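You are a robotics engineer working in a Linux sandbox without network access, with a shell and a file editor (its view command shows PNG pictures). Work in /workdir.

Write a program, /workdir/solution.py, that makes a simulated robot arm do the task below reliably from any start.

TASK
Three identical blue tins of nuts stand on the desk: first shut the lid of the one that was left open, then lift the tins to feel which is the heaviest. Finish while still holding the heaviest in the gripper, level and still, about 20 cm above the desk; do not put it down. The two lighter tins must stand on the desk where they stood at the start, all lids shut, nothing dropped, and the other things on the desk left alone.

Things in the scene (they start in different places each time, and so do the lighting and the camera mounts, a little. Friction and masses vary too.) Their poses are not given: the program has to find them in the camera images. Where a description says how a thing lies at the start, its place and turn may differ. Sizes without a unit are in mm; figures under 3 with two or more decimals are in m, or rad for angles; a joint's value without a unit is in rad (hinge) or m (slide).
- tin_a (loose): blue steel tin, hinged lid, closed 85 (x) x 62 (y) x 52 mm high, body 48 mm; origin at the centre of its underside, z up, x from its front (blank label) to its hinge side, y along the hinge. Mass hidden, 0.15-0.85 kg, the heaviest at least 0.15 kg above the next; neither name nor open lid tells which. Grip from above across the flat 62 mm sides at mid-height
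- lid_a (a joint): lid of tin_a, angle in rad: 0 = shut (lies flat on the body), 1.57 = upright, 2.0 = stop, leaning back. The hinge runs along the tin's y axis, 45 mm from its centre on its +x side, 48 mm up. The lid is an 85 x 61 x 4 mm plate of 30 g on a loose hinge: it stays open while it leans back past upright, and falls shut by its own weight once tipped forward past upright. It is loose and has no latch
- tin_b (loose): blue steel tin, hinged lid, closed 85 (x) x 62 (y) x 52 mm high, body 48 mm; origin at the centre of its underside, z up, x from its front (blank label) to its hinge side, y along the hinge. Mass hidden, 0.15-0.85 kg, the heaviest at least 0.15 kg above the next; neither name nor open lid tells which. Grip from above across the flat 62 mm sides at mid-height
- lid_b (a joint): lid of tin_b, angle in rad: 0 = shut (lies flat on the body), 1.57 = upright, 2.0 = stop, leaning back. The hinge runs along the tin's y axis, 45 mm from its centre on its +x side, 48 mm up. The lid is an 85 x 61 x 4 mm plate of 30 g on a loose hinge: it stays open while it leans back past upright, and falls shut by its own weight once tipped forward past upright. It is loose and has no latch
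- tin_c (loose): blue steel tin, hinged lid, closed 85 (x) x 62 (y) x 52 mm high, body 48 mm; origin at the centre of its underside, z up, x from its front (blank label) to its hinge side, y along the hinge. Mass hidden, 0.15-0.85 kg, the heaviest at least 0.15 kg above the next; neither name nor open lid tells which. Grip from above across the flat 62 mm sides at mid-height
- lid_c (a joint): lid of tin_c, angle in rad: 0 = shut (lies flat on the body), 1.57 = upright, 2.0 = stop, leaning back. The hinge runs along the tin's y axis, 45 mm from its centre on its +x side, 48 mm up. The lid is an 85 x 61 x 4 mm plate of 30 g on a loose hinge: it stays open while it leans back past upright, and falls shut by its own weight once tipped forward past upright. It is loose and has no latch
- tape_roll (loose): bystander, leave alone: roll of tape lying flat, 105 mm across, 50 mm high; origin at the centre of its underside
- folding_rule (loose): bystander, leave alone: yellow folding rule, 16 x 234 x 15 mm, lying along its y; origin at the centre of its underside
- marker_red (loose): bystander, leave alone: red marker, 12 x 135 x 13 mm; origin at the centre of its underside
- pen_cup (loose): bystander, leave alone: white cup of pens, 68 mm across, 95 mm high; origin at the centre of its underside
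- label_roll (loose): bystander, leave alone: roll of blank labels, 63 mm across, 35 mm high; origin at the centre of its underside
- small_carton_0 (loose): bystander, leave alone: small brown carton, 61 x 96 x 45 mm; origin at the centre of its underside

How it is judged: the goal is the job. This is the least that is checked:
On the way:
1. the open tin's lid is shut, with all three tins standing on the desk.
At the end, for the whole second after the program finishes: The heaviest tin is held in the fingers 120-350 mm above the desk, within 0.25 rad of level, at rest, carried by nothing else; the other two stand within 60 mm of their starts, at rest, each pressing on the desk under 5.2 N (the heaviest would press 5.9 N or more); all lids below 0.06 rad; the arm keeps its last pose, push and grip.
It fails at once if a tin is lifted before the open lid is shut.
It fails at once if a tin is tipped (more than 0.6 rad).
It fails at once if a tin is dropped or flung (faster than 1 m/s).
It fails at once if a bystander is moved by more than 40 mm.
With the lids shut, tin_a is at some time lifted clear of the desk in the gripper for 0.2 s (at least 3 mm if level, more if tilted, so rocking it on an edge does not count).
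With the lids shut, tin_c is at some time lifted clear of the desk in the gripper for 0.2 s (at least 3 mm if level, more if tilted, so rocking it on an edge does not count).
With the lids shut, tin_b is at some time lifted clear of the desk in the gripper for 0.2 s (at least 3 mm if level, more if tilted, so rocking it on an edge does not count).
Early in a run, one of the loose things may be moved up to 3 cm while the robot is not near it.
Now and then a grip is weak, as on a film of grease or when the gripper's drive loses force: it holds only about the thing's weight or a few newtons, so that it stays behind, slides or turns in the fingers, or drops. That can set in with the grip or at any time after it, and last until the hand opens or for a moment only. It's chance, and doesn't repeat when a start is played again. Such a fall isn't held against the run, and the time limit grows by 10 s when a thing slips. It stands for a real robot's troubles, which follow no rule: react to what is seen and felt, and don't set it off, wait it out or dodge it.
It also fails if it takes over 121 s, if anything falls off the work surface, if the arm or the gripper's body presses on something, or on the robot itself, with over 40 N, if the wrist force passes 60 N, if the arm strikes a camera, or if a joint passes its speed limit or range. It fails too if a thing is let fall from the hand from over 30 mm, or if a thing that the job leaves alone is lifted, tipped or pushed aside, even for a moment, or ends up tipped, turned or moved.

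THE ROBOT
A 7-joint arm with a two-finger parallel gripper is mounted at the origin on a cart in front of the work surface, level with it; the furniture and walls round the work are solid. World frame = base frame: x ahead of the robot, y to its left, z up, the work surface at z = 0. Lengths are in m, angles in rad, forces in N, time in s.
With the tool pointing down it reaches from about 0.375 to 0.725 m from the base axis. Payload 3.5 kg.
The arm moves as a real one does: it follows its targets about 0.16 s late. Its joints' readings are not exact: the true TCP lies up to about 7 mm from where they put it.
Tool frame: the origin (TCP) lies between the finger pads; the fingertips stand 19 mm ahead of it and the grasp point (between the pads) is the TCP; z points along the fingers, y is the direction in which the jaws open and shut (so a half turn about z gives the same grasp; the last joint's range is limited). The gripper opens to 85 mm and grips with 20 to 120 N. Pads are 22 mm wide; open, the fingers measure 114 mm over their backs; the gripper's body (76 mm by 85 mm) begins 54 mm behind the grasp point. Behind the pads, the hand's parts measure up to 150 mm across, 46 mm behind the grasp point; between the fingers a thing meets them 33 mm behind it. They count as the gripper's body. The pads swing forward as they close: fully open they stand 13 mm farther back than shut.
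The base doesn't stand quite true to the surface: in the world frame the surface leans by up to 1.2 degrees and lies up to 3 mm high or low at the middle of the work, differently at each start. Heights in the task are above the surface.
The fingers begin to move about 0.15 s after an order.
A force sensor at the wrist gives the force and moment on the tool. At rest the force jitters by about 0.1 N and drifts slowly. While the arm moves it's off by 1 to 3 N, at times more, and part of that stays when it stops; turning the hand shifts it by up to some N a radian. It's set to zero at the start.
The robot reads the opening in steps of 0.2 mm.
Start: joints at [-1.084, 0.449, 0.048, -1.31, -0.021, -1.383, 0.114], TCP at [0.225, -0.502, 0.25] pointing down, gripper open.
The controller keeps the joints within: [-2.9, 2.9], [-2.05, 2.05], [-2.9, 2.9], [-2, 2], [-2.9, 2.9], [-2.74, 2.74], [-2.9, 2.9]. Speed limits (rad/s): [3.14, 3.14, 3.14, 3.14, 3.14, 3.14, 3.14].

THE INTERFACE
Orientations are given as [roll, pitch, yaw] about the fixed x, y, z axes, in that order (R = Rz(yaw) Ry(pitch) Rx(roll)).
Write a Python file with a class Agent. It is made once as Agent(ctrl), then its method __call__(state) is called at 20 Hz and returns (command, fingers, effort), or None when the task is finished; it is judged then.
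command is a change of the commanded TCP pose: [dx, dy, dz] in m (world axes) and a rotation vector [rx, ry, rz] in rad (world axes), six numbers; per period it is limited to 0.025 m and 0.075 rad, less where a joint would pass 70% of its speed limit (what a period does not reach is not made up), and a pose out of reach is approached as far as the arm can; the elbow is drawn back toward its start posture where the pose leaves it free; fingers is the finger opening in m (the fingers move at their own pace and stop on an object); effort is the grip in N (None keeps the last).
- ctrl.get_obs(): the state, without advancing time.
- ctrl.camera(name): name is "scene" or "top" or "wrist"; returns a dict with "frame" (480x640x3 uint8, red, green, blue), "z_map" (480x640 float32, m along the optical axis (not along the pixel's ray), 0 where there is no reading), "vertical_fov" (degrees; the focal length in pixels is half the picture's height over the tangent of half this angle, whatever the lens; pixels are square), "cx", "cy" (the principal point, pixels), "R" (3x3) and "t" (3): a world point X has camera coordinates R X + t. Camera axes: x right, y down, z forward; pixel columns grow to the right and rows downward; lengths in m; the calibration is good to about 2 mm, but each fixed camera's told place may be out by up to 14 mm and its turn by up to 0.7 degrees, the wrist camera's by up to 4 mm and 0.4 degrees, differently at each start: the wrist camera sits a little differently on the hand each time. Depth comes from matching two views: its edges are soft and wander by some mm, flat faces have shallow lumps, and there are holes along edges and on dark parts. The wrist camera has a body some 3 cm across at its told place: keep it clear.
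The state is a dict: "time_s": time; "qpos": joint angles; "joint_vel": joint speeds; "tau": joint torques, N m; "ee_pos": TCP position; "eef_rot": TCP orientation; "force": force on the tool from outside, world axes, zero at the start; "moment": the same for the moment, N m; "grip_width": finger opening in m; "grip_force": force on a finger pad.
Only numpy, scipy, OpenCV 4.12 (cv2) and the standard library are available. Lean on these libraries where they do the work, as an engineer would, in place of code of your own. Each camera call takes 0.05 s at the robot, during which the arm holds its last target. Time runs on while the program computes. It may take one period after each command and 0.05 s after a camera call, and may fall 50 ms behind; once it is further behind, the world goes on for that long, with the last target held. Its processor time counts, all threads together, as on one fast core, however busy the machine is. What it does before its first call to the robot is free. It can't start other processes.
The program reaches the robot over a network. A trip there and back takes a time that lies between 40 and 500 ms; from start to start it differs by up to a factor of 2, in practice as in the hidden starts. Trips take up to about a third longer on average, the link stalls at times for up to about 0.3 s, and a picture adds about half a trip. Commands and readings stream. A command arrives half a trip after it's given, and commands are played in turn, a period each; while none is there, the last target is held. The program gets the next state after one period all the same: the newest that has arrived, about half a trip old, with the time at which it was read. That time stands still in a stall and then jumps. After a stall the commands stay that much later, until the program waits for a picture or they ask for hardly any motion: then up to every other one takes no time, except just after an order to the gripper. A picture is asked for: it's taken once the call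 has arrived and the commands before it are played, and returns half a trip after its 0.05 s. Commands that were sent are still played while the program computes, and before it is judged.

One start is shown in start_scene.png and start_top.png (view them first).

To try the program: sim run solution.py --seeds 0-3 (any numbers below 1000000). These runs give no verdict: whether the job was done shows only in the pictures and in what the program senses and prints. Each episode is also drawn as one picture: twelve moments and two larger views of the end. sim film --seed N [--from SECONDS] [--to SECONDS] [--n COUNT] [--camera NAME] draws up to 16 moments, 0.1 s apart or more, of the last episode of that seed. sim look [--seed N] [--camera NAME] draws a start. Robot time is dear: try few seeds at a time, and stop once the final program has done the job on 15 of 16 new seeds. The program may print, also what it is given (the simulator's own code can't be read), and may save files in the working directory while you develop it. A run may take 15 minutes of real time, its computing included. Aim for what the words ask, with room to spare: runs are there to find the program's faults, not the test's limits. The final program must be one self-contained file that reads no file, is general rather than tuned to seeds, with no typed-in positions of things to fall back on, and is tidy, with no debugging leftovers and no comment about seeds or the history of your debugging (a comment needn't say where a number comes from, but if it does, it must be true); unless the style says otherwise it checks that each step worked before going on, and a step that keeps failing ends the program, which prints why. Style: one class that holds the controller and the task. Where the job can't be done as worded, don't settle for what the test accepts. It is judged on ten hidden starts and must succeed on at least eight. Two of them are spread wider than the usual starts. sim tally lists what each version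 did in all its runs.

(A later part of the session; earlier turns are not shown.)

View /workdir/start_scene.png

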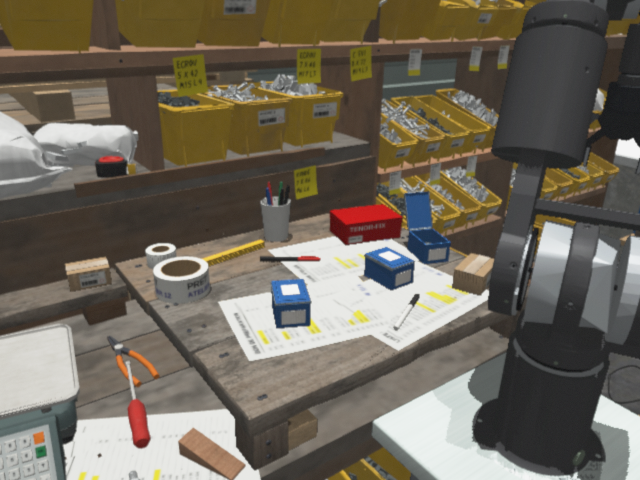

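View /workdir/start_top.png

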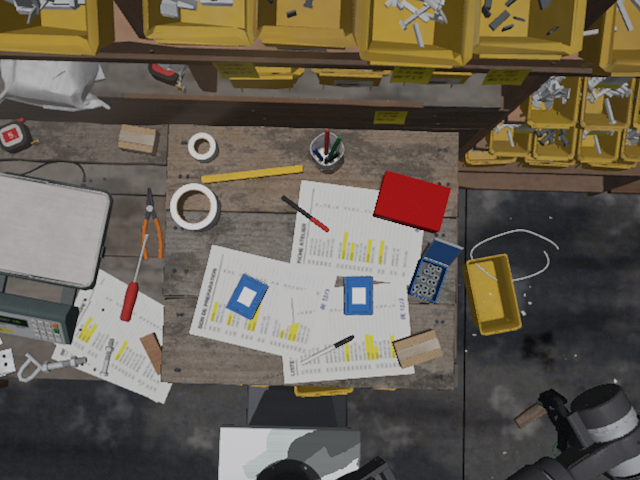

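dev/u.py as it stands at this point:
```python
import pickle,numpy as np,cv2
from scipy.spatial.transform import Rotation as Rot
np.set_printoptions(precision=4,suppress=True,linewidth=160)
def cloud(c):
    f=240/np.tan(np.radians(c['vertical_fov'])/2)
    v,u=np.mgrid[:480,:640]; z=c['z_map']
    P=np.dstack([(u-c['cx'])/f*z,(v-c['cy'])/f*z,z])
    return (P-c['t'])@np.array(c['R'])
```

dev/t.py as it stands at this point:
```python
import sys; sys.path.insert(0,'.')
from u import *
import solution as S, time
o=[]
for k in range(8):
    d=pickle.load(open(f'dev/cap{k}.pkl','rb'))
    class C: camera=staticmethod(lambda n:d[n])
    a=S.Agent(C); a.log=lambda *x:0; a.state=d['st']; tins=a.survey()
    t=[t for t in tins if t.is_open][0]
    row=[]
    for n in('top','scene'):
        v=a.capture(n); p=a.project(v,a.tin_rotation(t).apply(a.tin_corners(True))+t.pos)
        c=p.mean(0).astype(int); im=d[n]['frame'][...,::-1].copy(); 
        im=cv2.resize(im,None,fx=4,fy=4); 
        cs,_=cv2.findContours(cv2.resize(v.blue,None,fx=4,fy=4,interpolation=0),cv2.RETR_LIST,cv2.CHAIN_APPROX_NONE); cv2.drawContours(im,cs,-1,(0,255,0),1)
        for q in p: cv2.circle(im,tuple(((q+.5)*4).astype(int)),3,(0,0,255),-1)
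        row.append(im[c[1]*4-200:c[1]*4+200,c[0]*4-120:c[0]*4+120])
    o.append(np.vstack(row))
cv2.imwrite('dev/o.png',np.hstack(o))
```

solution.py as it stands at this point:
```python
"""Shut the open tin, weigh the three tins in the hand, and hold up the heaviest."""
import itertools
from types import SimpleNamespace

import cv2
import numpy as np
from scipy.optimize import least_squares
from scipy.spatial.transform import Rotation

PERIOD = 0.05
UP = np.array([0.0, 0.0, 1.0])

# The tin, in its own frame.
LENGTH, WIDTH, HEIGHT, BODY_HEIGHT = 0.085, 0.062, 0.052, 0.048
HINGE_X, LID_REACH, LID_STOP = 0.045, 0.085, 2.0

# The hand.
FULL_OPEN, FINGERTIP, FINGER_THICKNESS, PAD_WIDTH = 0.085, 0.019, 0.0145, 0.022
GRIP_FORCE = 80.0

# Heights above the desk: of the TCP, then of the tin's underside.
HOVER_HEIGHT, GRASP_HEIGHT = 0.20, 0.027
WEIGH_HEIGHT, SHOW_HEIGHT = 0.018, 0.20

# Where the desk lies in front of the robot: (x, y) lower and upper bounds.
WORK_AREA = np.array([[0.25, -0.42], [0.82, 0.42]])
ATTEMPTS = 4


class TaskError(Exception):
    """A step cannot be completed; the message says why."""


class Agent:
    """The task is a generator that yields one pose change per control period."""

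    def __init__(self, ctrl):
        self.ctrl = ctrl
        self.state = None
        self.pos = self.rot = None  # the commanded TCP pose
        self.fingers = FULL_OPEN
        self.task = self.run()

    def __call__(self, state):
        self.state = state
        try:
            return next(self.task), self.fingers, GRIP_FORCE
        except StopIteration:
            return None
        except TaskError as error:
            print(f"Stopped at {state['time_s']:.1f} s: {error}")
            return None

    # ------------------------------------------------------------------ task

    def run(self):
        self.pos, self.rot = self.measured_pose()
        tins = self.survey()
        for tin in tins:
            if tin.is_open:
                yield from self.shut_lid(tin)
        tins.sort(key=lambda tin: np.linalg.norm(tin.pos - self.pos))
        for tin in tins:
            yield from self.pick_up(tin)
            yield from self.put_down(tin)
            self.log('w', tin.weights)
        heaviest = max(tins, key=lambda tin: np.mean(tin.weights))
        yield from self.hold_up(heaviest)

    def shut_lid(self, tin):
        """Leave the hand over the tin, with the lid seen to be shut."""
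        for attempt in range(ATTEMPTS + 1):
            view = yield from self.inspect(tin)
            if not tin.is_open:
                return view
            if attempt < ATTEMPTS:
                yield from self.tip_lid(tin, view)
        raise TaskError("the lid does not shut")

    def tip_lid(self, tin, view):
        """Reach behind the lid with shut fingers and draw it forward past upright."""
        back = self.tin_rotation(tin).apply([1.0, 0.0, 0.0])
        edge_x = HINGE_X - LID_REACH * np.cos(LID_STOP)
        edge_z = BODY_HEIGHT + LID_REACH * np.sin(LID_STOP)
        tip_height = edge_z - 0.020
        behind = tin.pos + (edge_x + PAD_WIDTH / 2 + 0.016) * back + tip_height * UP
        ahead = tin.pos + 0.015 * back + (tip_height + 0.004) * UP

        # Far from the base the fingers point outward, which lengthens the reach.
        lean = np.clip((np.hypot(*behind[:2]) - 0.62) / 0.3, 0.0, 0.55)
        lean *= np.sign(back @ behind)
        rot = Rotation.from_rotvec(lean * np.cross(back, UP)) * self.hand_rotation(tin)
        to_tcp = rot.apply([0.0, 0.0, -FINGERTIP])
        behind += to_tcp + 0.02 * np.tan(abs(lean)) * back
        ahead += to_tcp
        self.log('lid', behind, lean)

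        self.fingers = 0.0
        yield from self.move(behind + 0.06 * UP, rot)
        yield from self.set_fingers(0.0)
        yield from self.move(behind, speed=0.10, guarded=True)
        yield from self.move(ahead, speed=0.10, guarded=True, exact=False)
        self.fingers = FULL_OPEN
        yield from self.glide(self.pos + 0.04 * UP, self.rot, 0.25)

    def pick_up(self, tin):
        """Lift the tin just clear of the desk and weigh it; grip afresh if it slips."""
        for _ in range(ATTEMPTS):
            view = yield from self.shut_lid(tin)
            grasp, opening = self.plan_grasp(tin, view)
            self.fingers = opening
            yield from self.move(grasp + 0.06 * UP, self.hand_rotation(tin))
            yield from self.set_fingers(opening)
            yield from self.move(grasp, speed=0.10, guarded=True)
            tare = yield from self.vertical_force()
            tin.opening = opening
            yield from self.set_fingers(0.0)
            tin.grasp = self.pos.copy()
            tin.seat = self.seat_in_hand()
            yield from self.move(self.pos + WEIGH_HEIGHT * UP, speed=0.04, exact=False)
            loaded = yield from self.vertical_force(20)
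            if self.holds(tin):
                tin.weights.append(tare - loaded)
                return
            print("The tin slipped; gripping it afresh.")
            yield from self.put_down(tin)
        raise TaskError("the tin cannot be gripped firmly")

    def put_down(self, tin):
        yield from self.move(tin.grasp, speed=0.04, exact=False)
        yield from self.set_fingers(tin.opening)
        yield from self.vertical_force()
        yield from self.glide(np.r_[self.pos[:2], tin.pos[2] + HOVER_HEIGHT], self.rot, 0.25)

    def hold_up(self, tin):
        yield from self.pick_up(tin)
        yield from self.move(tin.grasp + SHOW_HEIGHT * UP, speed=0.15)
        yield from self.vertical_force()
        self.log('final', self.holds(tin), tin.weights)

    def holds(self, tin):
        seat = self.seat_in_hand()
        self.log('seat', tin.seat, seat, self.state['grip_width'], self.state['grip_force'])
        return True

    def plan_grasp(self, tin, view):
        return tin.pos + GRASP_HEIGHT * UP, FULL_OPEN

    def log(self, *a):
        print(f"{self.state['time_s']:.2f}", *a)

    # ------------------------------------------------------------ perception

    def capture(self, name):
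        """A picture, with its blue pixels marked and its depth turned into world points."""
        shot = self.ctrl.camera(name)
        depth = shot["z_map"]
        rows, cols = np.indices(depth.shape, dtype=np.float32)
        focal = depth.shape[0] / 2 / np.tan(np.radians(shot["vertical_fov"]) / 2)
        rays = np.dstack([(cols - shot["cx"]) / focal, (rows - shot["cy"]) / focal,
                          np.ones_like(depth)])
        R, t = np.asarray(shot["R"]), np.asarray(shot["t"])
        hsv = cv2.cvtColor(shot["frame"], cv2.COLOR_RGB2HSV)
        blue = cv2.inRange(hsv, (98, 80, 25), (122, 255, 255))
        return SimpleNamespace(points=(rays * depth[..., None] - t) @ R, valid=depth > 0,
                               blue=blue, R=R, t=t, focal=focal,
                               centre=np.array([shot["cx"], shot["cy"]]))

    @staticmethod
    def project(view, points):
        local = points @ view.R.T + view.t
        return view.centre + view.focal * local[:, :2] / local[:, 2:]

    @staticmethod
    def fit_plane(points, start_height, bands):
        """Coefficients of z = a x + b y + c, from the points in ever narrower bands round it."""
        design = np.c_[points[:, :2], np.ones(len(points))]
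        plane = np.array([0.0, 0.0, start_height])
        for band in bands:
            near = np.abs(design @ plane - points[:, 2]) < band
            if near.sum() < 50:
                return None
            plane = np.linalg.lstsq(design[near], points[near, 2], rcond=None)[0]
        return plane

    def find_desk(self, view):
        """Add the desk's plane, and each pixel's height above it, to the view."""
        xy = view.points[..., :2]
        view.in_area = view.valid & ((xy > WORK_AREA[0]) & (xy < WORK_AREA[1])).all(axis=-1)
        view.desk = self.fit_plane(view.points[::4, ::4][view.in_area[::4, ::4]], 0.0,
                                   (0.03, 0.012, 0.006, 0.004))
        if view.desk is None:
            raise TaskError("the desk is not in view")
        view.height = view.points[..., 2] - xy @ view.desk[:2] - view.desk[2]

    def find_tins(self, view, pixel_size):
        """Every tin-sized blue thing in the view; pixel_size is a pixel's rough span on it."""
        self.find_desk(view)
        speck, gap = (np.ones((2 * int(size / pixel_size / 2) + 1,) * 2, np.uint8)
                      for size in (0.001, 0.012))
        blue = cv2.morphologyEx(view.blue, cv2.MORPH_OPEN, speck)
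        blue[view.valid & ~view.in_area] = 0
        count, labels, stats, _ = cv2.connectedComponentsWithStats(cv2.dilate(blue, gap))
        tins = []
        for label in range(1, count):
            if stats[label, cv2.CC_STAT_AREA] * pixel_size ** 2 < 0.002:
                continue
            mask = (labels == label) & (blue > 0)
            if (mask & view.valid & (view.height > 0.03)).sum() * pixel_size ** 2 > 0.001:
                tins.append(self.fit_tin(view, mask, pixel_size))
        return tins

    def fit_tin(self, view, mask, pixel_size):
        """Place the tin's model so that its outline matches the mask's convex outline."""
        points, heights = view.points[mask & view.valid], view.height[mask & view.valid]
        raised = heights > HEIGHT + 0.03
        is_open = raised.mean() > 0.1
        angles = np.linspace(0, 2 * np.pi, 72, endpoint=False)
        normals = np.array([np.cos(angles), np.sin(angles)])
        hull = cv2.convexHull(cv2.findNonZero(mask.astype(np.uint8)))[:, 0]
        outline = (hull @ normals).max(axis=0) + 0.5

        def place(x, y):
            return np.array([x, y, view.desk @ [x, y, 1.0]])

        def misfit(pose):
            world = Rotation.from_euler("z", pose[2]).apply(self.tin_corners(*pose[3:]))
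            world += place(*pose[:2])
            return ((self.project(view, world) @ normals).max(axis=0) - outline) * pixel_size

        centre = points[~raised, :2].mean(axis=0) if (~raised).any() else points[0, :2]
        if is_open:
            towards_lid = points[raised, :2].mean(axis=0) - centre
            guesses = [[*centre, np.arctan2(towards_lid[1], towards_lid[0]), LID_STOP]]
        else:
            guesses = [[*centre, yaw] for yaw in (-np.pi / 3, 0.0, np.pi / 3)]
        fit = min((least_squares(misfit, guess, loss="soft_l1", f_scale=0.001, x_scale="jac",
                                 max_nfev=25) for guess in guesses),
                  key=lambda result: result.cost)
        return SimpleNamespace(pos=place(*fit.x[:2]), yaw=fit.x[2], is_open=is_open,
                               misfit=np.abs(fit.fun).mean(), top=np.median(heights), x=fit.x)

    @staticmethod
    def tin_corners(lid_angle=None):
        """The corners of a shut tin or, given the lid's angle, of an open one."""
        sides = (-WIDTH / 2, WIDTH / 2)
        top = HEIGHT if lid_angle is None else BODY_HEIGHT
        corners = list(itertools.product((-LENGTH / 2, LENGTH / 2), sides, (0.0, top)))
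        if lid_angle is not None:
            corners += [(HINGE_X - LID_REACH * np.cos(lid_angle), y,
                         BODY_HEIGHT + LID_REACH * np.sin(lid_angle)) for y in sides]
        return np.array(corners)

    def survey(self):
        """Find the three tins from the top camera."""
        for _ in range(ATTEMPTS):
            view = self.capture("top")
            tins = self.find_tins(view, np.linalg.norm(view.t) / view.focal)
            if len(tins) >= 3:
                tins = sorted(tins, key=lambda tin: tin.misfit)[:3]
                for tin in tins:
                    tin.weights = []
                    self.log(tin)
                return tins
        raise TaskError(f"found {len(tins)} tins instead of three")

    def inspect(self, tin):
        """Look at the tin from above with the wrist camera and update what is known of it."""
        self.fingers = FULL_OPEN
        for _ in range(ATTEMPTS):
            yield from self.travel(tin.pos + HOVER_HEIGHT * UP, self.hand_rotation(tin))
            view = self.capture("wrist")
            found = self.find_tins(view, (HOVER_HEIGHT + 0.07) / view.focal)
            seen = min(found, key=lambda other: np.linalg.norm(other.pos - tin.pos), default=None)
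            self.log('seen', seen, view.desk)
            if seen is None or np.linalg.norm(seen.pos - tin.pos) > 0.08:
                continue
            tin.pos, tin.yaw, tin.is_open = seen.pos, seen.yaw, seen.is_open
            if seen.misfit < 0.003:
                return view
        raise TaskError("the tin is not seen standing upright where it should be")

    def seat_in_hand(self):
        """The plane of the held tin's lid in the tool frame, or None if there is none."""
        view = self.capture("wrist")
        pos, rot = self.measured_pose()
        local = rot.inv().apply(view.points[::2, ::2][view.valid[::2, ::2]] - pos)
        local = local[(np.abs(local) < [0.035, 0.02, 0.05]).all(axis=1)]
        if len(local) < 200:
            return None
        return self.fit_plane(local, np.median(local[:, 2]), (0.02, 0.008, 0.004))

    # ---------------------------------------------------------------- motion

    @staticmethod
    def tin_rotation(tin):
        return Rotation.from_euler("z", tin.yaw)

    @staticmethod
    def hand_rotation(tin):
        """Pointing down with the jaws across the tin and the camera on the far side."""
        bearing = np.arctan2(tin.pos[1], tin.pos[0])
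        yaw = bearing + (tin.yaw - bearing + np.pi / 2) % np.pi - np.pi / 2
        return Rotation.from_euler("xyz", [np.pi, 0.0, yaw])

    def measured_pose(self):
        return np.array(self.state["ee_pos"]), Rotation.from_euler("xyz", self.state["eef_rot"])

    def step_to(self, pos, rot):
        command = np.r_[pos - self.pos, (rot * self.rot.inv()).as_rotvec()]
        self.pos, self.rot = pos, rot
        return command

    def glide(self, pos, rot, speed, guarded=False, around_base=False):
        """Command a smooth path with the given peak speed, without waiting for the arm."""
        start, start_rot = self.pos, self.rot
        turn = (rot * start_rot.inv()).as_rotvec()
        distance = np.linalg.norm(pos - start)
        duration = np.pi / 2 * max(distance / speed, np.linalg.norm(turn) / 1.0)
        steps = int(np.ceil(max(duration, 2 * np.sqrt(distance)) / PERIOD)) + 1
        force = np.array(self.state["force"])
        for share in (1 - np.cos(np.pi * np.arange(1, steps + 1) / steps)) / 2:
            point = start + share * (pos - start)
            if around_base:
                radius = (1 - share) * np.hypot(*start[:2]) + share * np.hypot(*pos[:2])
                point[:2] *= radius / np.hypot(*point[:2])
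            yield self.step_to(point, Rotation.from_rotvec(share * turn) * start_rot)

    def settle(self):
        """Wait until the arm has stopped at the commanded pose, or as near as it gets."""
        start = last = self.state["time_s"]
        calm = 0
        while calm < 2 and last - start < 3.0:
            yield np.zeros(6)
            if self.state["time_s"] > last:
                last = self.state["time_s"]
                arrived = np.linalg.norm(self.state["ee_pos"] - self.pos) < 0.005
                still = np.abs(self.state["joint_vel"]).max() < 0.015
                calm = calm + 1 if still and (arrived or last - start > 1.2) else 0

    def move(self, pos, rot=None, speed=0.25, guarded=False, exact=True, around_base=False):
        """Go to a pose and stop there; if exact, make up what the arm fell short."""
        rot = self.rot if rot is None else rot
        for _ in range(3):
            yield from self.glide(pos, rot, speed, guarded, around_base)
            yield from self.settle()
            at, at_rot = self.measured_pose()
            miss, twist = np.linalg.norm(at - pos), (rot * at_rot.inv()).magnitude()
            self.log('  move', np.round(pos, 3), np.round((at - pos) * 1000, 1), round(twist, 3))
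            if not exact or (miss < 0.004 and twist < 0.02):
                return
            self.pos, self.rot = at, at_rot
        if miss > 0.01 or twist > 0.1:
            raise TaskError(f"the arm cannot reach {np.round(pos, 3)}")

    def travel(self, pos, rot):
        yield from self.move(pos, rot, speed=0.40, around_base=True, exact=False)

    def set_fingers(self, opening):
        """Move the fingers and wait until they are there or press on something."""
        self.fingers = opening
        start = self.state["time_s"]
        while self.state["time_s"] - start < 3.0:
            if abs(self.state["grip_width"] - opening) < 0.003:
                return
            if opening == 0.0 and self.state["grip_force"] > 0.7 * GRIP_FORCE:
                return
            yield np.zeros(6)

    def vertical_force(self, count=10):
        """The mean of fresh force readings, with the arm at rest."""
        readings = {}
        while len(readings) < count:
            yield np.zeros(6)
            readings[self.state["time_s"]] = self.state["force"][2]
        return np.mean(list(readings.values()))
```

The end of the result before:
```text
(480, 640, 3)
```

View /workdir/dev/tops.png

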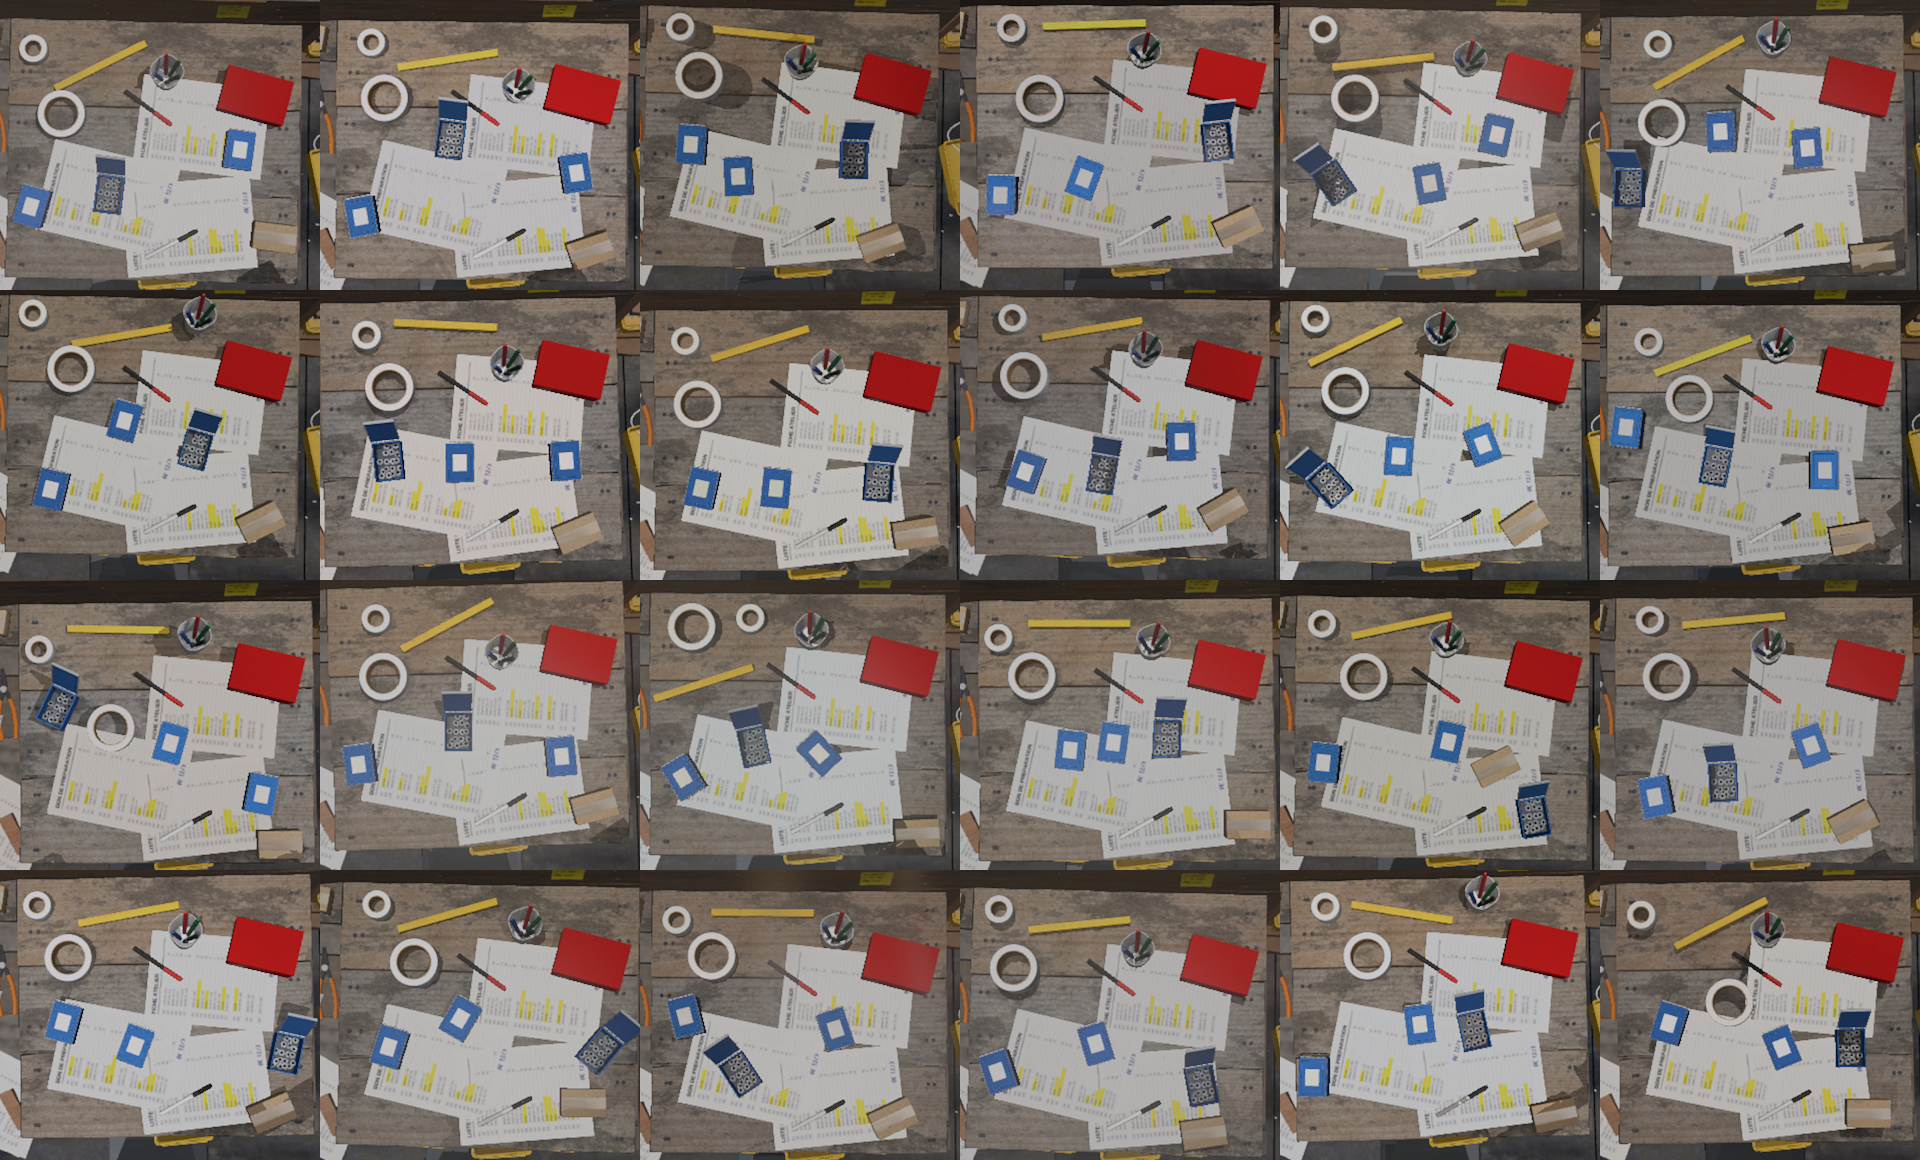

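```bash
cd /workdir; cat > solution.py <<'E'
"""Shut the open tin, weigh the three tins in the hand, and hold up the heaviest.

The top camera finds the tins; the wrist camera places each one exactly just before it is
touched, and checks that it keeps its seat in the fingers. The wrist force sensor weighs.
"""
import itertools
from types import SimpleNamespace

import cv2
import numpy as np
from scipy.optimize import least_squares
from scipy.spatial.transform import Rotation

PERIOD = 0.05
UP = np.array([0.0, 0.0, 1.0])
HOLD = np.zeros(6)

# The tin, in its own frame.
LENGTH, WIDTH, HEIGHT, BODY_HEIGHT = 0.085, 0.062, 0.052, 0.048
HINGE_X, LID_LENGTH, LID_STOP = 0.045, 0.085, 2.0
LID_LIP_ANGLE = 0.07  # seen from above, the lid's grey lip hides this much of its lean

# The hand. Its outline is given at several distances behind the TCP: half its size across
# the pads, and how far it stands out beyond a pad's face.
FULL_OPEN, FINGERTIP, PAD_WIDTH = 0.085, 0.019, 0.022
OUTLINE_BEHIND = (0.018, 0.046, 0.054)
OUTLINE_ACROSS = (0.013, 0.020, 0.038)
OUTLINE_BEYOND = (0.0145, 0.0325, 0.0325)
FIRM_GRIP, SOFT_GRIP = 80.0, 25.0

# Heights above the desk: of the TCP, then of the tin's underside.
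HOVER_HEIGHT, GRASP_HEIGHT = 0.20, 0.027
WEIGH_HEIGHT, SHOW_HEIGHT = 0.018, 0.20

WORK_AREA = np.array([[0.25, -0.42], [0.82, 0.42]])  # lower and upper bounds of x and y
GOOD_FIT = 0.005  # mean distance between a tin's outline and the model's
CLEAR_MARGIN = 1.1  # N; a smaller lead in weight is measured again
LAST_REWEIGH = 70.0  # s; later there is no time left for that
ATTEMPTS = 4


class Agent:
    """The task is a generator that yields one change of pose per control period."""

    def __init__(self, ctrl):
        self.ctrl = ctrl
        self.state = None
        self.pos = self.rot = None  # the commanded TCP pose
        self.fingers, self.effort = FULL_OPEN, FIRM_GRIP
        self.tins = []
        self.task = self.run()

    def __call__(self, state):
        self.state = state
        try:
            return next(self.task), self.fingers, self.effort
        except StopIteration:
            return None
        except RuntimeError as error:
            self.say(f"giving up: {error}")
            return None

    def say(self, text):
        print(f"{self.state['time_s']:5.1f} s: {text}")

    # ------------------------------------------------------------------ the task

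    def run(self):
        self.pos, self.rot = self.measured_pose()
        self.survey()
        for tin in [tin for tin in self.tins if tin.is_open] or self.tins:
            yield from self.shut_lid(tin)
        tin = self.next_tin()
        while True:
            yield from self.pick_up(tin)
            if self.next_tin() is tin and self.is_decided():
                if (yield from self.hold_up(tin)):
                    self.say(f"holding up tin {tin.number}, the heaviest")
                    return
            else:
                yield from self.put_down(tin)
            tin = self.next_tin()

    def ranking(self):
        return sorted(self.tins, key=lambda tin: -np.mean(tin.weights))

    def is_decided(self):
        """Whether all tins are weighed and more weighing would be needless or too late."""
        if not all(tin.weights for tin in self.tins):
            return False
        first, second = self.ranking()[:2]
        return (np.mean(first.weights) - np.mean(second.weights) > CLEAR_MARGIN
                or min(len(first.weights), len(second.weights)) >= 2
                or self.state["time_s"] > LAST_REWEIGH)

    def next_tin(self):
        """The nearest unweighed tin, else one of two close rivals, else the heaviest."""
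        unweighed = [tin for tin in self.tins if not tin.weights]
        if unweighed:
            return min(unweighed, key=lambda tin: np.linalg.norm(tin.pos - self.pos))
        first, second = self.ranking()[:2]
        return first if self.is_decided() or len(second.weights) > len(first.weights) else second

    def shut_lid(self, tin):
        """Shut the lid if it is open; return a view from above that shows it shut."""
        view = yield from self.inspect(tin)
        for _ in range(ATTEMPTS):
            if not tin.is_open:
                break
            self.say(f"shutting the lid of tin {tin.number}")
            yield from self.tip_lid(tin, view)
            view = yield from self.inspect(tin)
        if tin.is_open:
            raise RuntimeError(f"the lid of tin {tin.number} does not shut")
        return view

    def tip_lid(self, tin, view):
        """Reach behind the lid with shut fingers and draw it forward past upright."""
        frame = Rotation.from_euler("z", tin.yaw)
        back = frame.apply([1.0, 0.0, 0.0])
        spot = self.plan_lid_push(tin, view)
        behind = tin.pos + frame.apply(spot)
        ahead = tin.pos + frame.apply([0.015, spot[1], spot[2] + 0.004])

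        # Far from the base the fingers point outward, which lengthens the reach.
        lean = np.clip((np.hypot(*behind[:2]) - 0.62) / 0.3, 0.0, 0.55) * (back @ behind > 0)
        rot = Rotation.from_rotvec(lean * np.cross(back, UP)) * self.hand_rotation(tin)
        to_tcp = rot.apply([0.0, 0.0, -FINGERTIP])
        behind += to_tcp + 0.02 * np.tan(lean) * back

        self.fingers = 0.0
        yield from self.move(behind + 0.06 * UP, rot)
        yield from self.set_fingers(0.0)
        yield from self.move(behind, speed=0.12)
        yield from self.glide(ahead + to_tcp, rot, speed=0.10)
        yield from self.glide(self.pos + 0.05 * UP, rot, speed=0.25)

    def pick_up(self, tin):
        """Lift the tin just clear of the desk and weigh it; grip it afresh if it slips."""
        while True:
            view = yield from self.shut_lid(tin)
            tin.grasp, tin.opening = self.plan_grasp(tin, view)
            self.fingers = tin.opening
            yield from self.move(tin.grasp + 0.055 * UP, self.hand_rotation(tin))
            yield from self.set_fingers(tin.opening)
            yield from self.move(tin.grasp, speed=0.10)
            tare = yield from self.vertical_force(10)
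            self.effort = FIRM_GRIP
            yield from self.set_fingers(0.0)
            tin.seat = tin.first_seat = self.seat_in_hand()
            if tin.seat is not None:
                yield from self.move(tin.grasp + WEIGH_HEIGHT * UP, speed=0.04)
                weight = tare - (yield from self.vertical_force(16))
                if self.keeps_seat(tin):
                    tin.weights.append(weight)
                    self.say(f"tin {tin.number} weighs {weight:.2f} N")
                    return
            yield from self.recover(tin)

    def hold_up(self, tin):
        """Raise the tin and return True if it is held firmly there; else set it back."""
        yield from self.glide(tin.grasp + SHOW_HEIGHT * UP, self.rot, speed=0.13,
                              go_on=self.grip_is_firm)
        yield from self.settle()
        height = self.pos[2] - tin.grasp[2]
        if self.keeps_seat(tin) and self.grip_is_firm() and height > SHOW_HEIGHT - 0.02:
            return True
        yield from self.recover(tin)
        return False

    def recover(self, tin):
        """Let go of a badly held tin on the desk, ready for another try."""
        self.say(f"the grip on tin {tin.number} failed")
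        yield from self.put_down(tin)
        tin.failures += 1
        if tin.failures >= ATTEMPTS:
            raise RuntimeError(f"tin {tin.number} cannot be held firmly")

    def put_down(self, tin):
        """Lower the tin to the desk in stages, allowing for any slip, let go and rise."""
        for gap in (0.06, WEIGH_HEIGHT, 0.0):
            if tin.seat is None:
                break
            sag = self.hang_depth(tin.seat) - self.hang_depth(tin.first_seat)
            target = tin.grasp + (max(sag, 0.0) + gap) * UP
            if gap == 0.0:
                # A soft grip gives way if the tin meets the desk early.
                self.effort = SOFT_GRIP
                yield from self.move(target, speed=0.04, exact=False)
            elif target[2] < self.pos[2] - 0.005:
                yield from self.move(target, speed=0.15)
                tin.seat = self.seat_in_hand()
        yield from self.set_fingers(tin.opening)
        yield from self.glide(np.r_[self.pos[:2], tin.pos[2] + HOVER_HEIGHT], self.rot, speed=0.25)

    def grip_is_firm(self):
        return (self.state["grip_force"] > 0.8 * FIRM_GRIP
                and abs(self.state["grip_width"] - WIDTH) < 0.005)

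    def keeps_seat(self, tin):
        """Whether the tin still sits in the fingers as it did before it was lifted."""
        tin.seat = self.seat_in_hand()
        if tin.seat is None:
            return False
        return bool((np.abs(tin.seat - tin.first_seat) < [0.04, 0.04, 0.002]).all())

    @staticmethod
    def hang_depth(seat):
        """How far below the TCP the held tin's lowest edge is."""
        tilt = np.arctan(np.hypot(*seat[:2]))
        return (HEIGHT + seat[2] * np.cos(tilt)) * np.cos(tilt) + LENGTH / 2 * np.sin(tilt)

    # ------------------------------------------------------------------ planning

    @staticmethod
    def surroundings(tin, view):
        """What stands on the desk near the tin, as points in the tin's frame."""
        seen = (view.in_area & (view.height > 0.008) & (view.height < 0.16))[::2, ::2]
        points = Rotation.from_euler("z", -tin.yaw).apply(view.points[::2, ::2][seen] - tin.pos)
        return points[(np.abs(points[:, :2]) < [0.2, 0.11]).all(axis=1)]

    @staticmethod
    def least_gap(gaps):
        """The smallest of the gaps, leaving out a few that may be stray depth readings."""
        return np.partition(gaps, 8)[8] if len(gaps) > 8 else np.inf

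    def plan_lid_push(self, tin, view):
        """A fingertip position behind the open lid and clear of tall things, in the tin's frame."""
        edge_x = HINGE_X - LID_LENGTH * np.cos(LID_STOP)
        edge_z = BODY_HEIGHT + LID_LENGTH * np.sin(LID_STOP)
        x, y, z = self.surroundings(tin, view).T
        tall = (z > 0.075) & ((x > edge_x + 0.015) | (np.abs(y) > WIDTH / 2 + 0.01))

        def merit(spot):
            gaps = np.maximum(np.abs(x[tall] - spot[0]), np.abs(y[tall] - spot[1]))
            room = self.least_gap(gaps) - PAD_WIDTH / 2
            return min(room, 0.025) + 0.9 * spot[0] - 0.1 * abs(spot[1])

        spots = itertools.product(edge_x + PAD_WIDTH / 2 + np.array([0.011, 0.018]),
                                  np.linspace(-0.024, 0.024, 5), [edge_z - 0.020])
        return max(spots, key=merit)

    def plan_grasp(self, tin, view):
        """The TCP position and finger opening that best clear the tin and its neighbours."""
        points = self.surroundings(tin, view)
        reach = np.abs(points[:, :2])
        x, y, z = points[(reach[:, 0] < 0.075)
                         & (reach > [LENGTH / 2 + 0.012, WIDTH / 2 + 0.010]).any(axis=1)].T

        def merit(choice):
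            dx, dy, dz, opening = choice
            behind = z - GRASP_HEIGHT - dz
            gaps = np.max([np.abs(x - dx) - np.interp(behind, OUTLINE_BEHIND, OUTLINE_ACROSS),
                           np.abs(y - dy) - np.interp(behind, OUTLINE_BEHIND, OUTLINE_BEYOND)
                           - opening / 2,
                           -behind - 0.013], axis=0)
            inner = (opening - WIDTH) / 2 - abs(dy)
            room = min(self.least_gap(gaps), inner)
            return room - 0.1 * (abs(dx) + abs(dy) + dz + FULL_OPEN - opening), room

        choices = [choice for choice in itertools.product(
            (0.0, -0.012, 0.012), np.linspace(-0.006, 0.006, 7), (0.0, 0.005, 0.010),
            (FULL_OPEN, 0.080, 0.075)) if (choice[3] - WIDTH) / 2 - abs(choice[1]) > 0.005]
        best = dx, dy, dz, opening = max(choices, key=merit)
        if merit(best)[1] < -0.004:
            raise RuntimeError(f"there is no room for the fingers beside tin {tin.number}")
        offset = Rotation.from_euler("z", tin.yaw).apply([dx, dy, GRASP_HEIGHT + dz])
        return tin.pos + offset, opening

    @staticmethod
    def hand_rotation(tin):
        """Pointing down, with the jaws across the tin and the camera on the far side."""
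        bearing = np.arctan2(tin.pos[1], tin.pos[0])
        yaw = bearing + (tin.yaw - bearing + np.pi / 2) % np.pi - np.pi / 2
        return Rotation.from_euler("xyz", [np.pi, 0.0, yaw])

    # ------------------------------------------------------------------ perception

    def survey(self):
        """Find the three tins with the top camera."""
        for _ in range(ATTEMPTS):
            found = self.find_tins(self.capture("top"))
            if len(found) >= 3:
                self.tins = sorted(found, key=lambda tin: tin.misfit)[:3]
                for number, tin in enumerate(self.tins, start=1):
                    tin.number, tin.weights, tin.failures = number, [], 0
                return
        raise RuntimeError(f"found {len(found)} tins instead of three")

    def inspect(self, tin):
        """Hover over the tin and update its pose and lid from the wrist camera."""
        def distance(one, other):
            return np.linalg.norm(one.pos[:2] - other.pos[:2])

        self.fingers = FULL_OPEN
        for _ in range(ATTEMPTS):
            hover = tin.pos + HOVER_HEIGHT * UP
            if tin.is_open:
                hover += 0.015 * np.array([np.cos(tin.yaw), np.sin(tin.yaw), 0.0])
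            yield from self.move(hover, self.hand_rotation(tin), speed=0.40, exact=False)
            yield from self.set_fingers(FULL_OPEN)
            view = self.capture("wrist")
            found = [seen for seen in self.find_tins(view)
                     if min(self.tins, key=lambda known: distance(known, seen)) is tin]
            if not found:
                continue
            seen = min(found, key=lambda seen: distance(tin, seen))
            well_in_view = distance(tin, seen) < 0.025
            tin.pos, tin.yaw, tin.is_open = seen.pos, seen.yaw, seen.is_open
            upright = seen.is_open or abs(seen.top - HEIGHT) < 0.006
            if well_in_view and upright and seen.misfit < GOOD_FIT:
                return view
        raise RuntimeError(f"tin {tin.number} is not seen standing upright near its place")

    def seat_in_hand(self):
        """The plane of the held tin's lid in the tool frame, or None if no tin is held."""
        if abs(self.state["grip_width"] - WIDTH) > 0.008:
            return None
        view = self.capture("wrist")
        pos, rot = self.measured_pose()
        points = rot.inv().apply(view.points[::2, ::2][view.valid[::2, ::2]] - pos)
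        points = points[(np.abs(points) < [0.035, 0.02, 0.045]).all(axis=1)]
        if len(points) < 200:
            return None
        return self.fit_plane(points, np.median(points[:, 2]), (0.02, 0.008, 0.004))

    def capture(self, name):
        """A picture with its calibration, and its depth turned into world points."""
        shot = self.ctrl.camera(name)
        depth, R, t = shot["z_map"], np.asarray(shot["R"]), np.asarray(shot["t"])
        focal = depth.shape[0] / 2 / np.tan(np.radians(shot["vertical_fov"]) / 2)
        rows, cols = np.indices(depth.shape)
        rays = np.dstack([(cols - shot["cx"]) / focal, (rows - shot["cy"]) / focal,
                          np.ones(depth.shape)])
        return SimpleNamespace(frame=shot["frame"], points=(rays * depth[..., None] - t) @ R,
                               valid=depth > 0, R=R, t=t, focal=focal,
                               centre=np.array([shot["cx"], shot["cy"]]),
                               pixel_size=((-R.T @ t)[2] - HEIGHT) / focal)

    @staticmethod
    def fit_plane(points, start_height, bands):
        """Coefficients of z = a x + b y + c, from the points in ever narrower bands round it."""
        design = np.c_[points[:, :2], np.ones(len(points))]
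        plane = np.array([0.0, 0.0, start_height])
        for band in bands:
            near = np.abs(design @ plane - points[:, 2]) < band
            if near.sum() < 50:
                return None
            plane = np.linalg.lstsq(design[near], points[near, 2], rcond=None)[0]
        return plane

    def find_desk(self, view):
        """Add the desk's plane, and each pixel's height above it, to the view."""
        xy = view.points[..., :2]
        view.in_area = view.valid & ((xy > WORK_AREA[0]) & (xy < WORK_AREA[1])).all(axis=-1)
        view.desk = self.fit_plane(view.points[::4, ::4][view.in_area[::4, ::4]], 0.0,
                                   (0.03, 0.012, 0.006, 0.004))
        if view.desk is None:
            raise RuntimeError("the desk is not in view")
        view.height = view.points[..., 2] - xy @ view.desk[:2] - view.desk[2]

    def find_tins(self, view):
        """Fit a tin to every blue thing of about its size that stands on the desk."""
        self.find_desk(view)
        standing = view.in_area & (view.height > 0.005) & (view.height < 0.15)
        hsv = cv2.cvtColor(cv2.blur(view.frame, (3, 3)), cv2.COLOR_RGB2HSV)
        blue = (cv2.inRange(hsv, (98, 65, 28), (124, 255, 255)) > 0) & (standing | ~view.valid)
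        high = view.valid & (view.height > 0.025)

        # Bridging gaps joins an open lid to its body; less bridging parts close neighbours.
        tins, poor = [], []
        for gap in (0.012, 0.006, 0.0):
            kernel = np.ones((2 * round(gap / view.pixel_size / 2) + 1,) * 2, np.uint8)
            _, labels = cv2.connectedComponents(cv2.dilate(blue.astype(np.uint8), kernel))
            areas = np.bincount(labels[blue & high]) * view.pixel_size ** 2
            poor = []
            for label in np.flatnonzero(areas > 0.0012):
                mask = blue & (labels == label)
                tin = self.fit_tin(view, mask)
                (tins if tin.misfit < GOOD_FIT else poor).append(tin)
                if tin.misfit < GOOD_FIT:
                    blue &= ~mask
            if not poor:
                break
        return tins + poor

    def fit_tin(self, view, mask):
        """Place the tin's model so that its outline matches the mask's convex outline."""
        points, heights = view.points[mask & view.valid, :2], view.height[mask & view.valid]
        raised = heights > HEIGHT + 0.03
        is_open = 0.1 < raised.mean() < 1.0
        corners = self.tin_corners(is_open)
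        angles = np.linspace(0, 2 * np.pi, 72, endpoint=False)
        normals = np.array([np.cos(angles), np.sin(angles)])
        hull = cv2.convexHull(cv2.findNonZero(mask.astype(np.uint8)))[:, 0]
        outline = (hull @ normals).max(axis=0) + 0.5

        def on_desk(x, y):
            return np.array([x, y, view.desk @ [x, y, 1.0]])

        def misfit(pose):
            world = Rotation.from_euler("z", pose[2]).apply(corners) + on_desk(*pose[:2])
            local = world @ view.R.T + view.t
            pixels = view.centre + view.focal * local[:, :2] / local[:, 2:]
            return ((pixels @ normals).max(axis=0) - outline) * view.pixel_size

        if is_open:
            centre = points[~raised].mean(axis=0)
            to_lid = points[raised].mean(axis=0) - centre
            yaws = np.arctan2(to_lid[1], to_lid[0]) + np.array([-0.3, 0.3])
        else:
            centre, yaws = points.mean(axis=0), (-np.pi / 3, 0.0, np.pi / 3)
        fit = min((least_squares(misfit, [*centre, yaw], loss="soft_l1", f_scale=0.001,
                                 x_scale=[0.01, 0.01, 0.2], max_nfev=30) for yaw in yaws),
                  key=lambda result: result.cost)
        return SimpleNamespace(pos=on_desk(*fit.x[:2]), yaw=fit.x[2], is_open=is_open,
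                               misfit=np.abs(fit.fun).mean(), top=np.median(heights))

    @staticmethod
    def tin_corners(is_open):
        """The corners of the tin's blue parts, in its own frame."""
        sides = (-WIDTH / 2, WIDTH / 2)
        top = BODY_HEIGHT if is_open else HEIGHT
        corners = list(itertools.product((-LENGTH / 2, LENGTH / 2), sides, (0.0, top)))
        if is_open:
            angle = LID_STOP - LID_LIP_ANGLE
            corners += [(HINGE_X - LID_LENGTH * np.cos(angle), y,
                         BODY_HEIGHT + LID_LENGTH * np.sin(angle)) for y in sides]
        return np.array(corners)

    # ------------------------------------------------------------------ motion

    def measured_pose(self):
        return np.array(self.state["ee_pos"]), Rotation.from_euler("xyz", self.state["eef_rot"])

    def pose_error(self, pos, rot):
        at, at_rot = self.measured_pose()
        return np.linalg.norm(at - pos), (rot * at_rot.inv()).magnitude()

    def glide(self, pos, rot, speed, go_on=lambda: True):
        """Command a smooth path with the given peak speed, without waiting for the arm."""
        start, start_rot = self.pos, self.rot
        turn = (rot * start_rot.inv()).as_rotvec()
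        distance = np.linalg.norm(pos - start)
        duration = max(np.pi / 2 * distance / speed, np.pi / 2 * np.linalg.norm(turn),
                       2 * np.sqrt(distance))
        steps = int(duration / PERIOD) + 1
        for share in (1 - np.cos(np.pi * np.arange(1, steps + 1) / steps)) / 2:
            if not go_on():
                return
            # The path curves round the base, so that it stays within the arm's reach.
            point = start + share * (pos - start)
            radius = (1 - share) * np.hypot(*start[:2]) + share * np.hypot(*pos[:2])
            point[:2] *= radius / np.hypot(*point[:2])
            pointing = Rotation.from_rotvec(share * turn) * start_rot
            command = np.r_[point - self.pos, (pointing * self.rot.inv()).as_rotvec()]
            self.pos, self.rot = point, pointing
            yield command

    def settle(self):
        """Wait for the arm to arrive; if it stops elsewhere, take that as the commanded pose."""
        start = moved_at = self.state["time_s"]
        resting_place = self.measured_pose()[0]
        while True:
            yield HOLD
            now, at = self.state["time_s"], self.measured_pose()[0]
            if np.linalg.norm(at - resting_place) > 0.0005:
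                moved_at, resting_place = now, at
            miss, twist = self.pose_error(self.pos, self.rot)
            if miss < 0.0015 and twist < 0.015 and now - moved_at > 0.08:
                return
            if (now - start > 1.3 and now - moved_at > 0.45) or now - start > 4.0:
                self.pos, self.rot = self.measured_pose()
                return

    def move(self, pos, rot=None, speed=0.25, exact=True):
        """Go to a pose and stop there; if exact, make up for a shortfall or give up."""
        rot = self.rot if rot is None else rot
        for _ in range(2):
            yield from self.glide(pos, rot, speed)
            yield from self.settle()
            miss, twist = self.pose_error(pos, rot)
            if not exact or (miss < 0.003 and twist < 0.03):
                return
            if np.linalg.norm(self.state["force"]) > 20.0:
                yield from self.glide(self.pos + 0.03 * UP, self.rot, speed)
                raise RuntimeError(f"the hand is blocked on its way to {np.round(pos, 3)}")
        if miss > 0.008 or twist > 0.1:
            raise RuntimeError(f"the arm cannot reach {np.round(pos, 3)}")

    def set_fingers(self, opening):
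        """Move the fingers and wait until they are there or, in shutting, have met something."""
        self.fingers = opening
        start = moved_at = self.state["time_s"]
        width = self.state["grip_width"]
        while abs(self.state["grip_width"] - opening) > 0.002:
            now = self.state["time_s"]
            if abs(self.state["grip_width"] - width) > 0.0005:
                moved_at, width = now, self.state["grip_width"]
            if opening == 0.0 and width < WIDTH + 0.008 and now - max(moved_at, start + 0.4) > 0.2:
                return
            if now - start > 4.0:
                if opening == 0.0:
                    return
                raise RuntimeError("the fingers do not open")
            yield HOLD

    def vertical_force(self, count):
        """The mean of that many fresh force readings, with the arm at rest."""
        readings = {}
        while len(readings) < count:
            yield HOLD
            readings[self.state["time_s"]] = self.state["force"][2]
        return np.mean(list(readings.values()))
E
cat >> dev/wrap.py <<'E'
    def find_tins(s,v):
        r=super().find_tins(v); s.say('   '+' | '.join(f"{t.pos} y{t.yaw:.2f} o{int(t.is_open)} m{t.misfit*1e3:.1f} h{t.top*1e3:.0f}" for t in r if len(s.tins)==0 or np.linalg.norm(t.pos[:2]-s.pos[:2])<.07)); return r
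    def plan_grasp(s,t,v):
        r=super().plan_grasp(t,v); o=Rotation.from_euler('z',-t.yaw).apply(r[0]-t.pos)
        if abs(o-[0,0,GRASP_HEIGHT]).max()>1e-4 or r[1]<.085: s.say(f'   grasp {o} {r[1]}')
        return r
    def plan_lid_push(s,t,v):
        r=super().plan_lid_push(t,v); s.say(f'   push {np.array(r)}'); return r
    def keeps_seat(s,t):
        r=super().keeps_seat(t); s.say(f"   seat {t.first_seat} d {None if t.seat is None else t.seat-t.first_seat} F{s.state['grip_force']:.0f}"); return r
E
cat > dev/t.py <<'E'
import sys,glob; sys.path.insert(0,'.')
from u import *
import solution as S, time
def show(ts): print(' | '.join(f"{t.pos} y{t.yaw:.2f} o{int(t.is_open)} m{t.misfit*1e3:.1f} h{t.top*1e3:.0f}" for t in ts))
for k in range(8):
    d=pickle.load(open(f'dev/cap{k}.pkl','rb'))
    class C: camera=staticmethod(lambda n:d[n])
    a=S.Agent(C); show(a.find_tins(a.capture('top')))
for f in glob.glob('dev/log*.pkl'):
  rec,pics=pickle.load(open(f,'rb'))
  for n,st,d in pics:
    if n!='wrist' or st['grip_width']<.07: continue
    class C: camera=staticmethod(lambda n:d)
    t0=time.time();a=S.Agent(C); v=a.capture(n); ts=a.find_tins(v); show(ts); t=min(ts,key=lambda t:np.linalg.norm(t.pos-st['ee_pos'])); t.number=0
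    print('    ',a.plan_lid_push(t,v) if t.is_open else (a.plan_grasp(t,v)[0]-t.pos),time.time()-t0)
E
python3 dev/t.py
```

```text
[0.4927 0.0559 0.0033] y0.16 o0 m1.2 h50 | [ 0.4822 -0.2275  0.0047] y-0.40 o0 m2.1 h49 | [0.3714 0.2288 0.0005] y0.31 o1 m1.4 h42
[0.5983 0.0843 0.0128] y-0.71 o1 m1.0 h44 | [ 0.495  -0.1836  0.0103] y-0.36 o0 m1.8 h49 | [0.4377 0.0139 0.0128] y0.31 o0 m1.8 h47
[0.5545 0.1928 0.0147] y-0.22 o0 m2.0 h46 | [ 0.4389 -0.1929  0.0072] y-0.43 o1 m1.7 h57 | [0.4345 0.1063 0.0122] y-0.00 o0 m2.7 h46
[0.4552 0.1382 0.0084] y-0.34 o1 m1.4 h46 | [ 0.4652 -0.1417  0.0059] y0.15 o0 m2.2 h45 | [ 0.4315 -0.0119  0.0077] y0.36 o0 m1.9 h48
[0.6002 0.1133 0.0097] y0.19 o1 m1.5 h64 | [0.4737 0.0692 0.0114] y-0.22 o0 m2.4 h50 | [ 0.4492 -0.2596  0.0131] y-0.21 o0 m3.2 h47
[0.5496 0.1285 0.0008] y-0.26 o0 m2.0 h50 | [ 0.4852 -0.013  -0.0014] y-0.01 o1 m0.9 h58 | [ 0.5114 -0.1513 -0.0039] y0.11 o0 m1.3 h50
[ 0.4756 -0.2796 -0.0041] y-0.29 o1 m1.6 h48 | [ 0.4797 -0.0758 -0.0049] y-0.26 o0 m1.2 h49 | [ 0.4523  0.218  -0.0055] y-0.17 o0 m1.7 h48
[0.612  0.2514 0.0113] y-0.17 o1 m1.5 h42 | [0.5035 0.0617 0.0059] y0.10 o0 m1.4 h47 | [ 0.4605 -0.1277  0.0019] y-0.05 o0 m1.2 h49
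[0.5871 0.0824 0.0101] y-0.69 o1 m1.4 h46 | [0.427  0.0062 0.0095] y0.18 o0 m11.2 h51
     (np.float64(0.1093724811065071), np.float64(0.0), np.float64(0.10529028128018293)) 0.10390663146972656
[0.5866 0.0829 0.0101] y-0.68 o0 m1.2 h52 | [0.4269 0.0115 0.0094] y0.31 o0 m2.2 h51
     [ 0.0068 -0.0107  0.032 ] 0.0598444938659668
[0.5865 0.0828 0.01  ] y-0.67 o0 m1.2 h52 | [0.4268 0.0112 0.0094] y0.30 o0 m2.1 h51
     [ 0.0069 -0.0106  0.032 ] 0.05850338935852051
[0.4248 0.008  0.0086] y0.31 o0 m1.8 h52 | [ 0.4912 -0.1753  0.0056] y0.75 o0 m10.0 h52
     [0.    0.    0.027] 0.08498668670654297
[ 0.4932 -0.1733  0.007 ] y-0.35 o0 m1.5 h52
     [0.0007 0.0019 0.037 ] 0.04259085655212402
[0.4259 0.0076 0.0084] y0.31 o0 m1.5 h52 | [ 0.49   -0.1758  0.0056] y0.77 o0 m10.6 h52
     [0.    0.    0.027] 0.09082746505737305
[0.4625 0.1235 0.0056] y-0.31 o1 m1.4 h75 | [ 0.4274 -0.0441  0.007 ] y0.31 o0 m8.7 h51
     (np.float64(0.1093724811065071), np.float64(0.0), np.float64(0.10529028128018293)) 0.10115957260131836
[ 0.4275 -0.0451  0.0069] y0.36 o0 m4.7 h51 | [0.4608 0.1243 0.0057] y-0.32 o0 m1.7 h52
     [ 0.0114 -0.0038  0.027 ] 0.0578157901763916
[0.4609 0.1242 0.0057] y-0.32 o0 m1.7 h52 | [ 0.4277 -0.0451  0.0069] y0.35 o0 m6.7 h51
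     [ 0.0101 -0.0076  0.027 ] 0.09183526039123535
[0.458  0.1214 0.0056] y-0.33 o0 m2.0 h51 | [ 0.4669 -0.1599  0.0056] y0.18 o0 m2.5 h52 | [ 0.4241 -0.0482  0.0063] y0.36 o0 m2.0 h52
     [0.    0.    0.027] 0.07143998146057129
[ 0.4679 -0.1592  0.006 ] y0.15 o0 m1.7 h52 | [ 0.4242 -0.0439  0.007 ] y0.35 o0 m2.6 h51
     [0.    0.    0.027] 0.06009197235107422
[ 0.4672 -0.1557  0.0061] y0.15 o0 m1.7 h52 | [ 0.424  -0.044   0.0071] y0.34 o0 m2.3 h51
     [0.0119 0.0018 0.027 ] 0.06435251235961914
```

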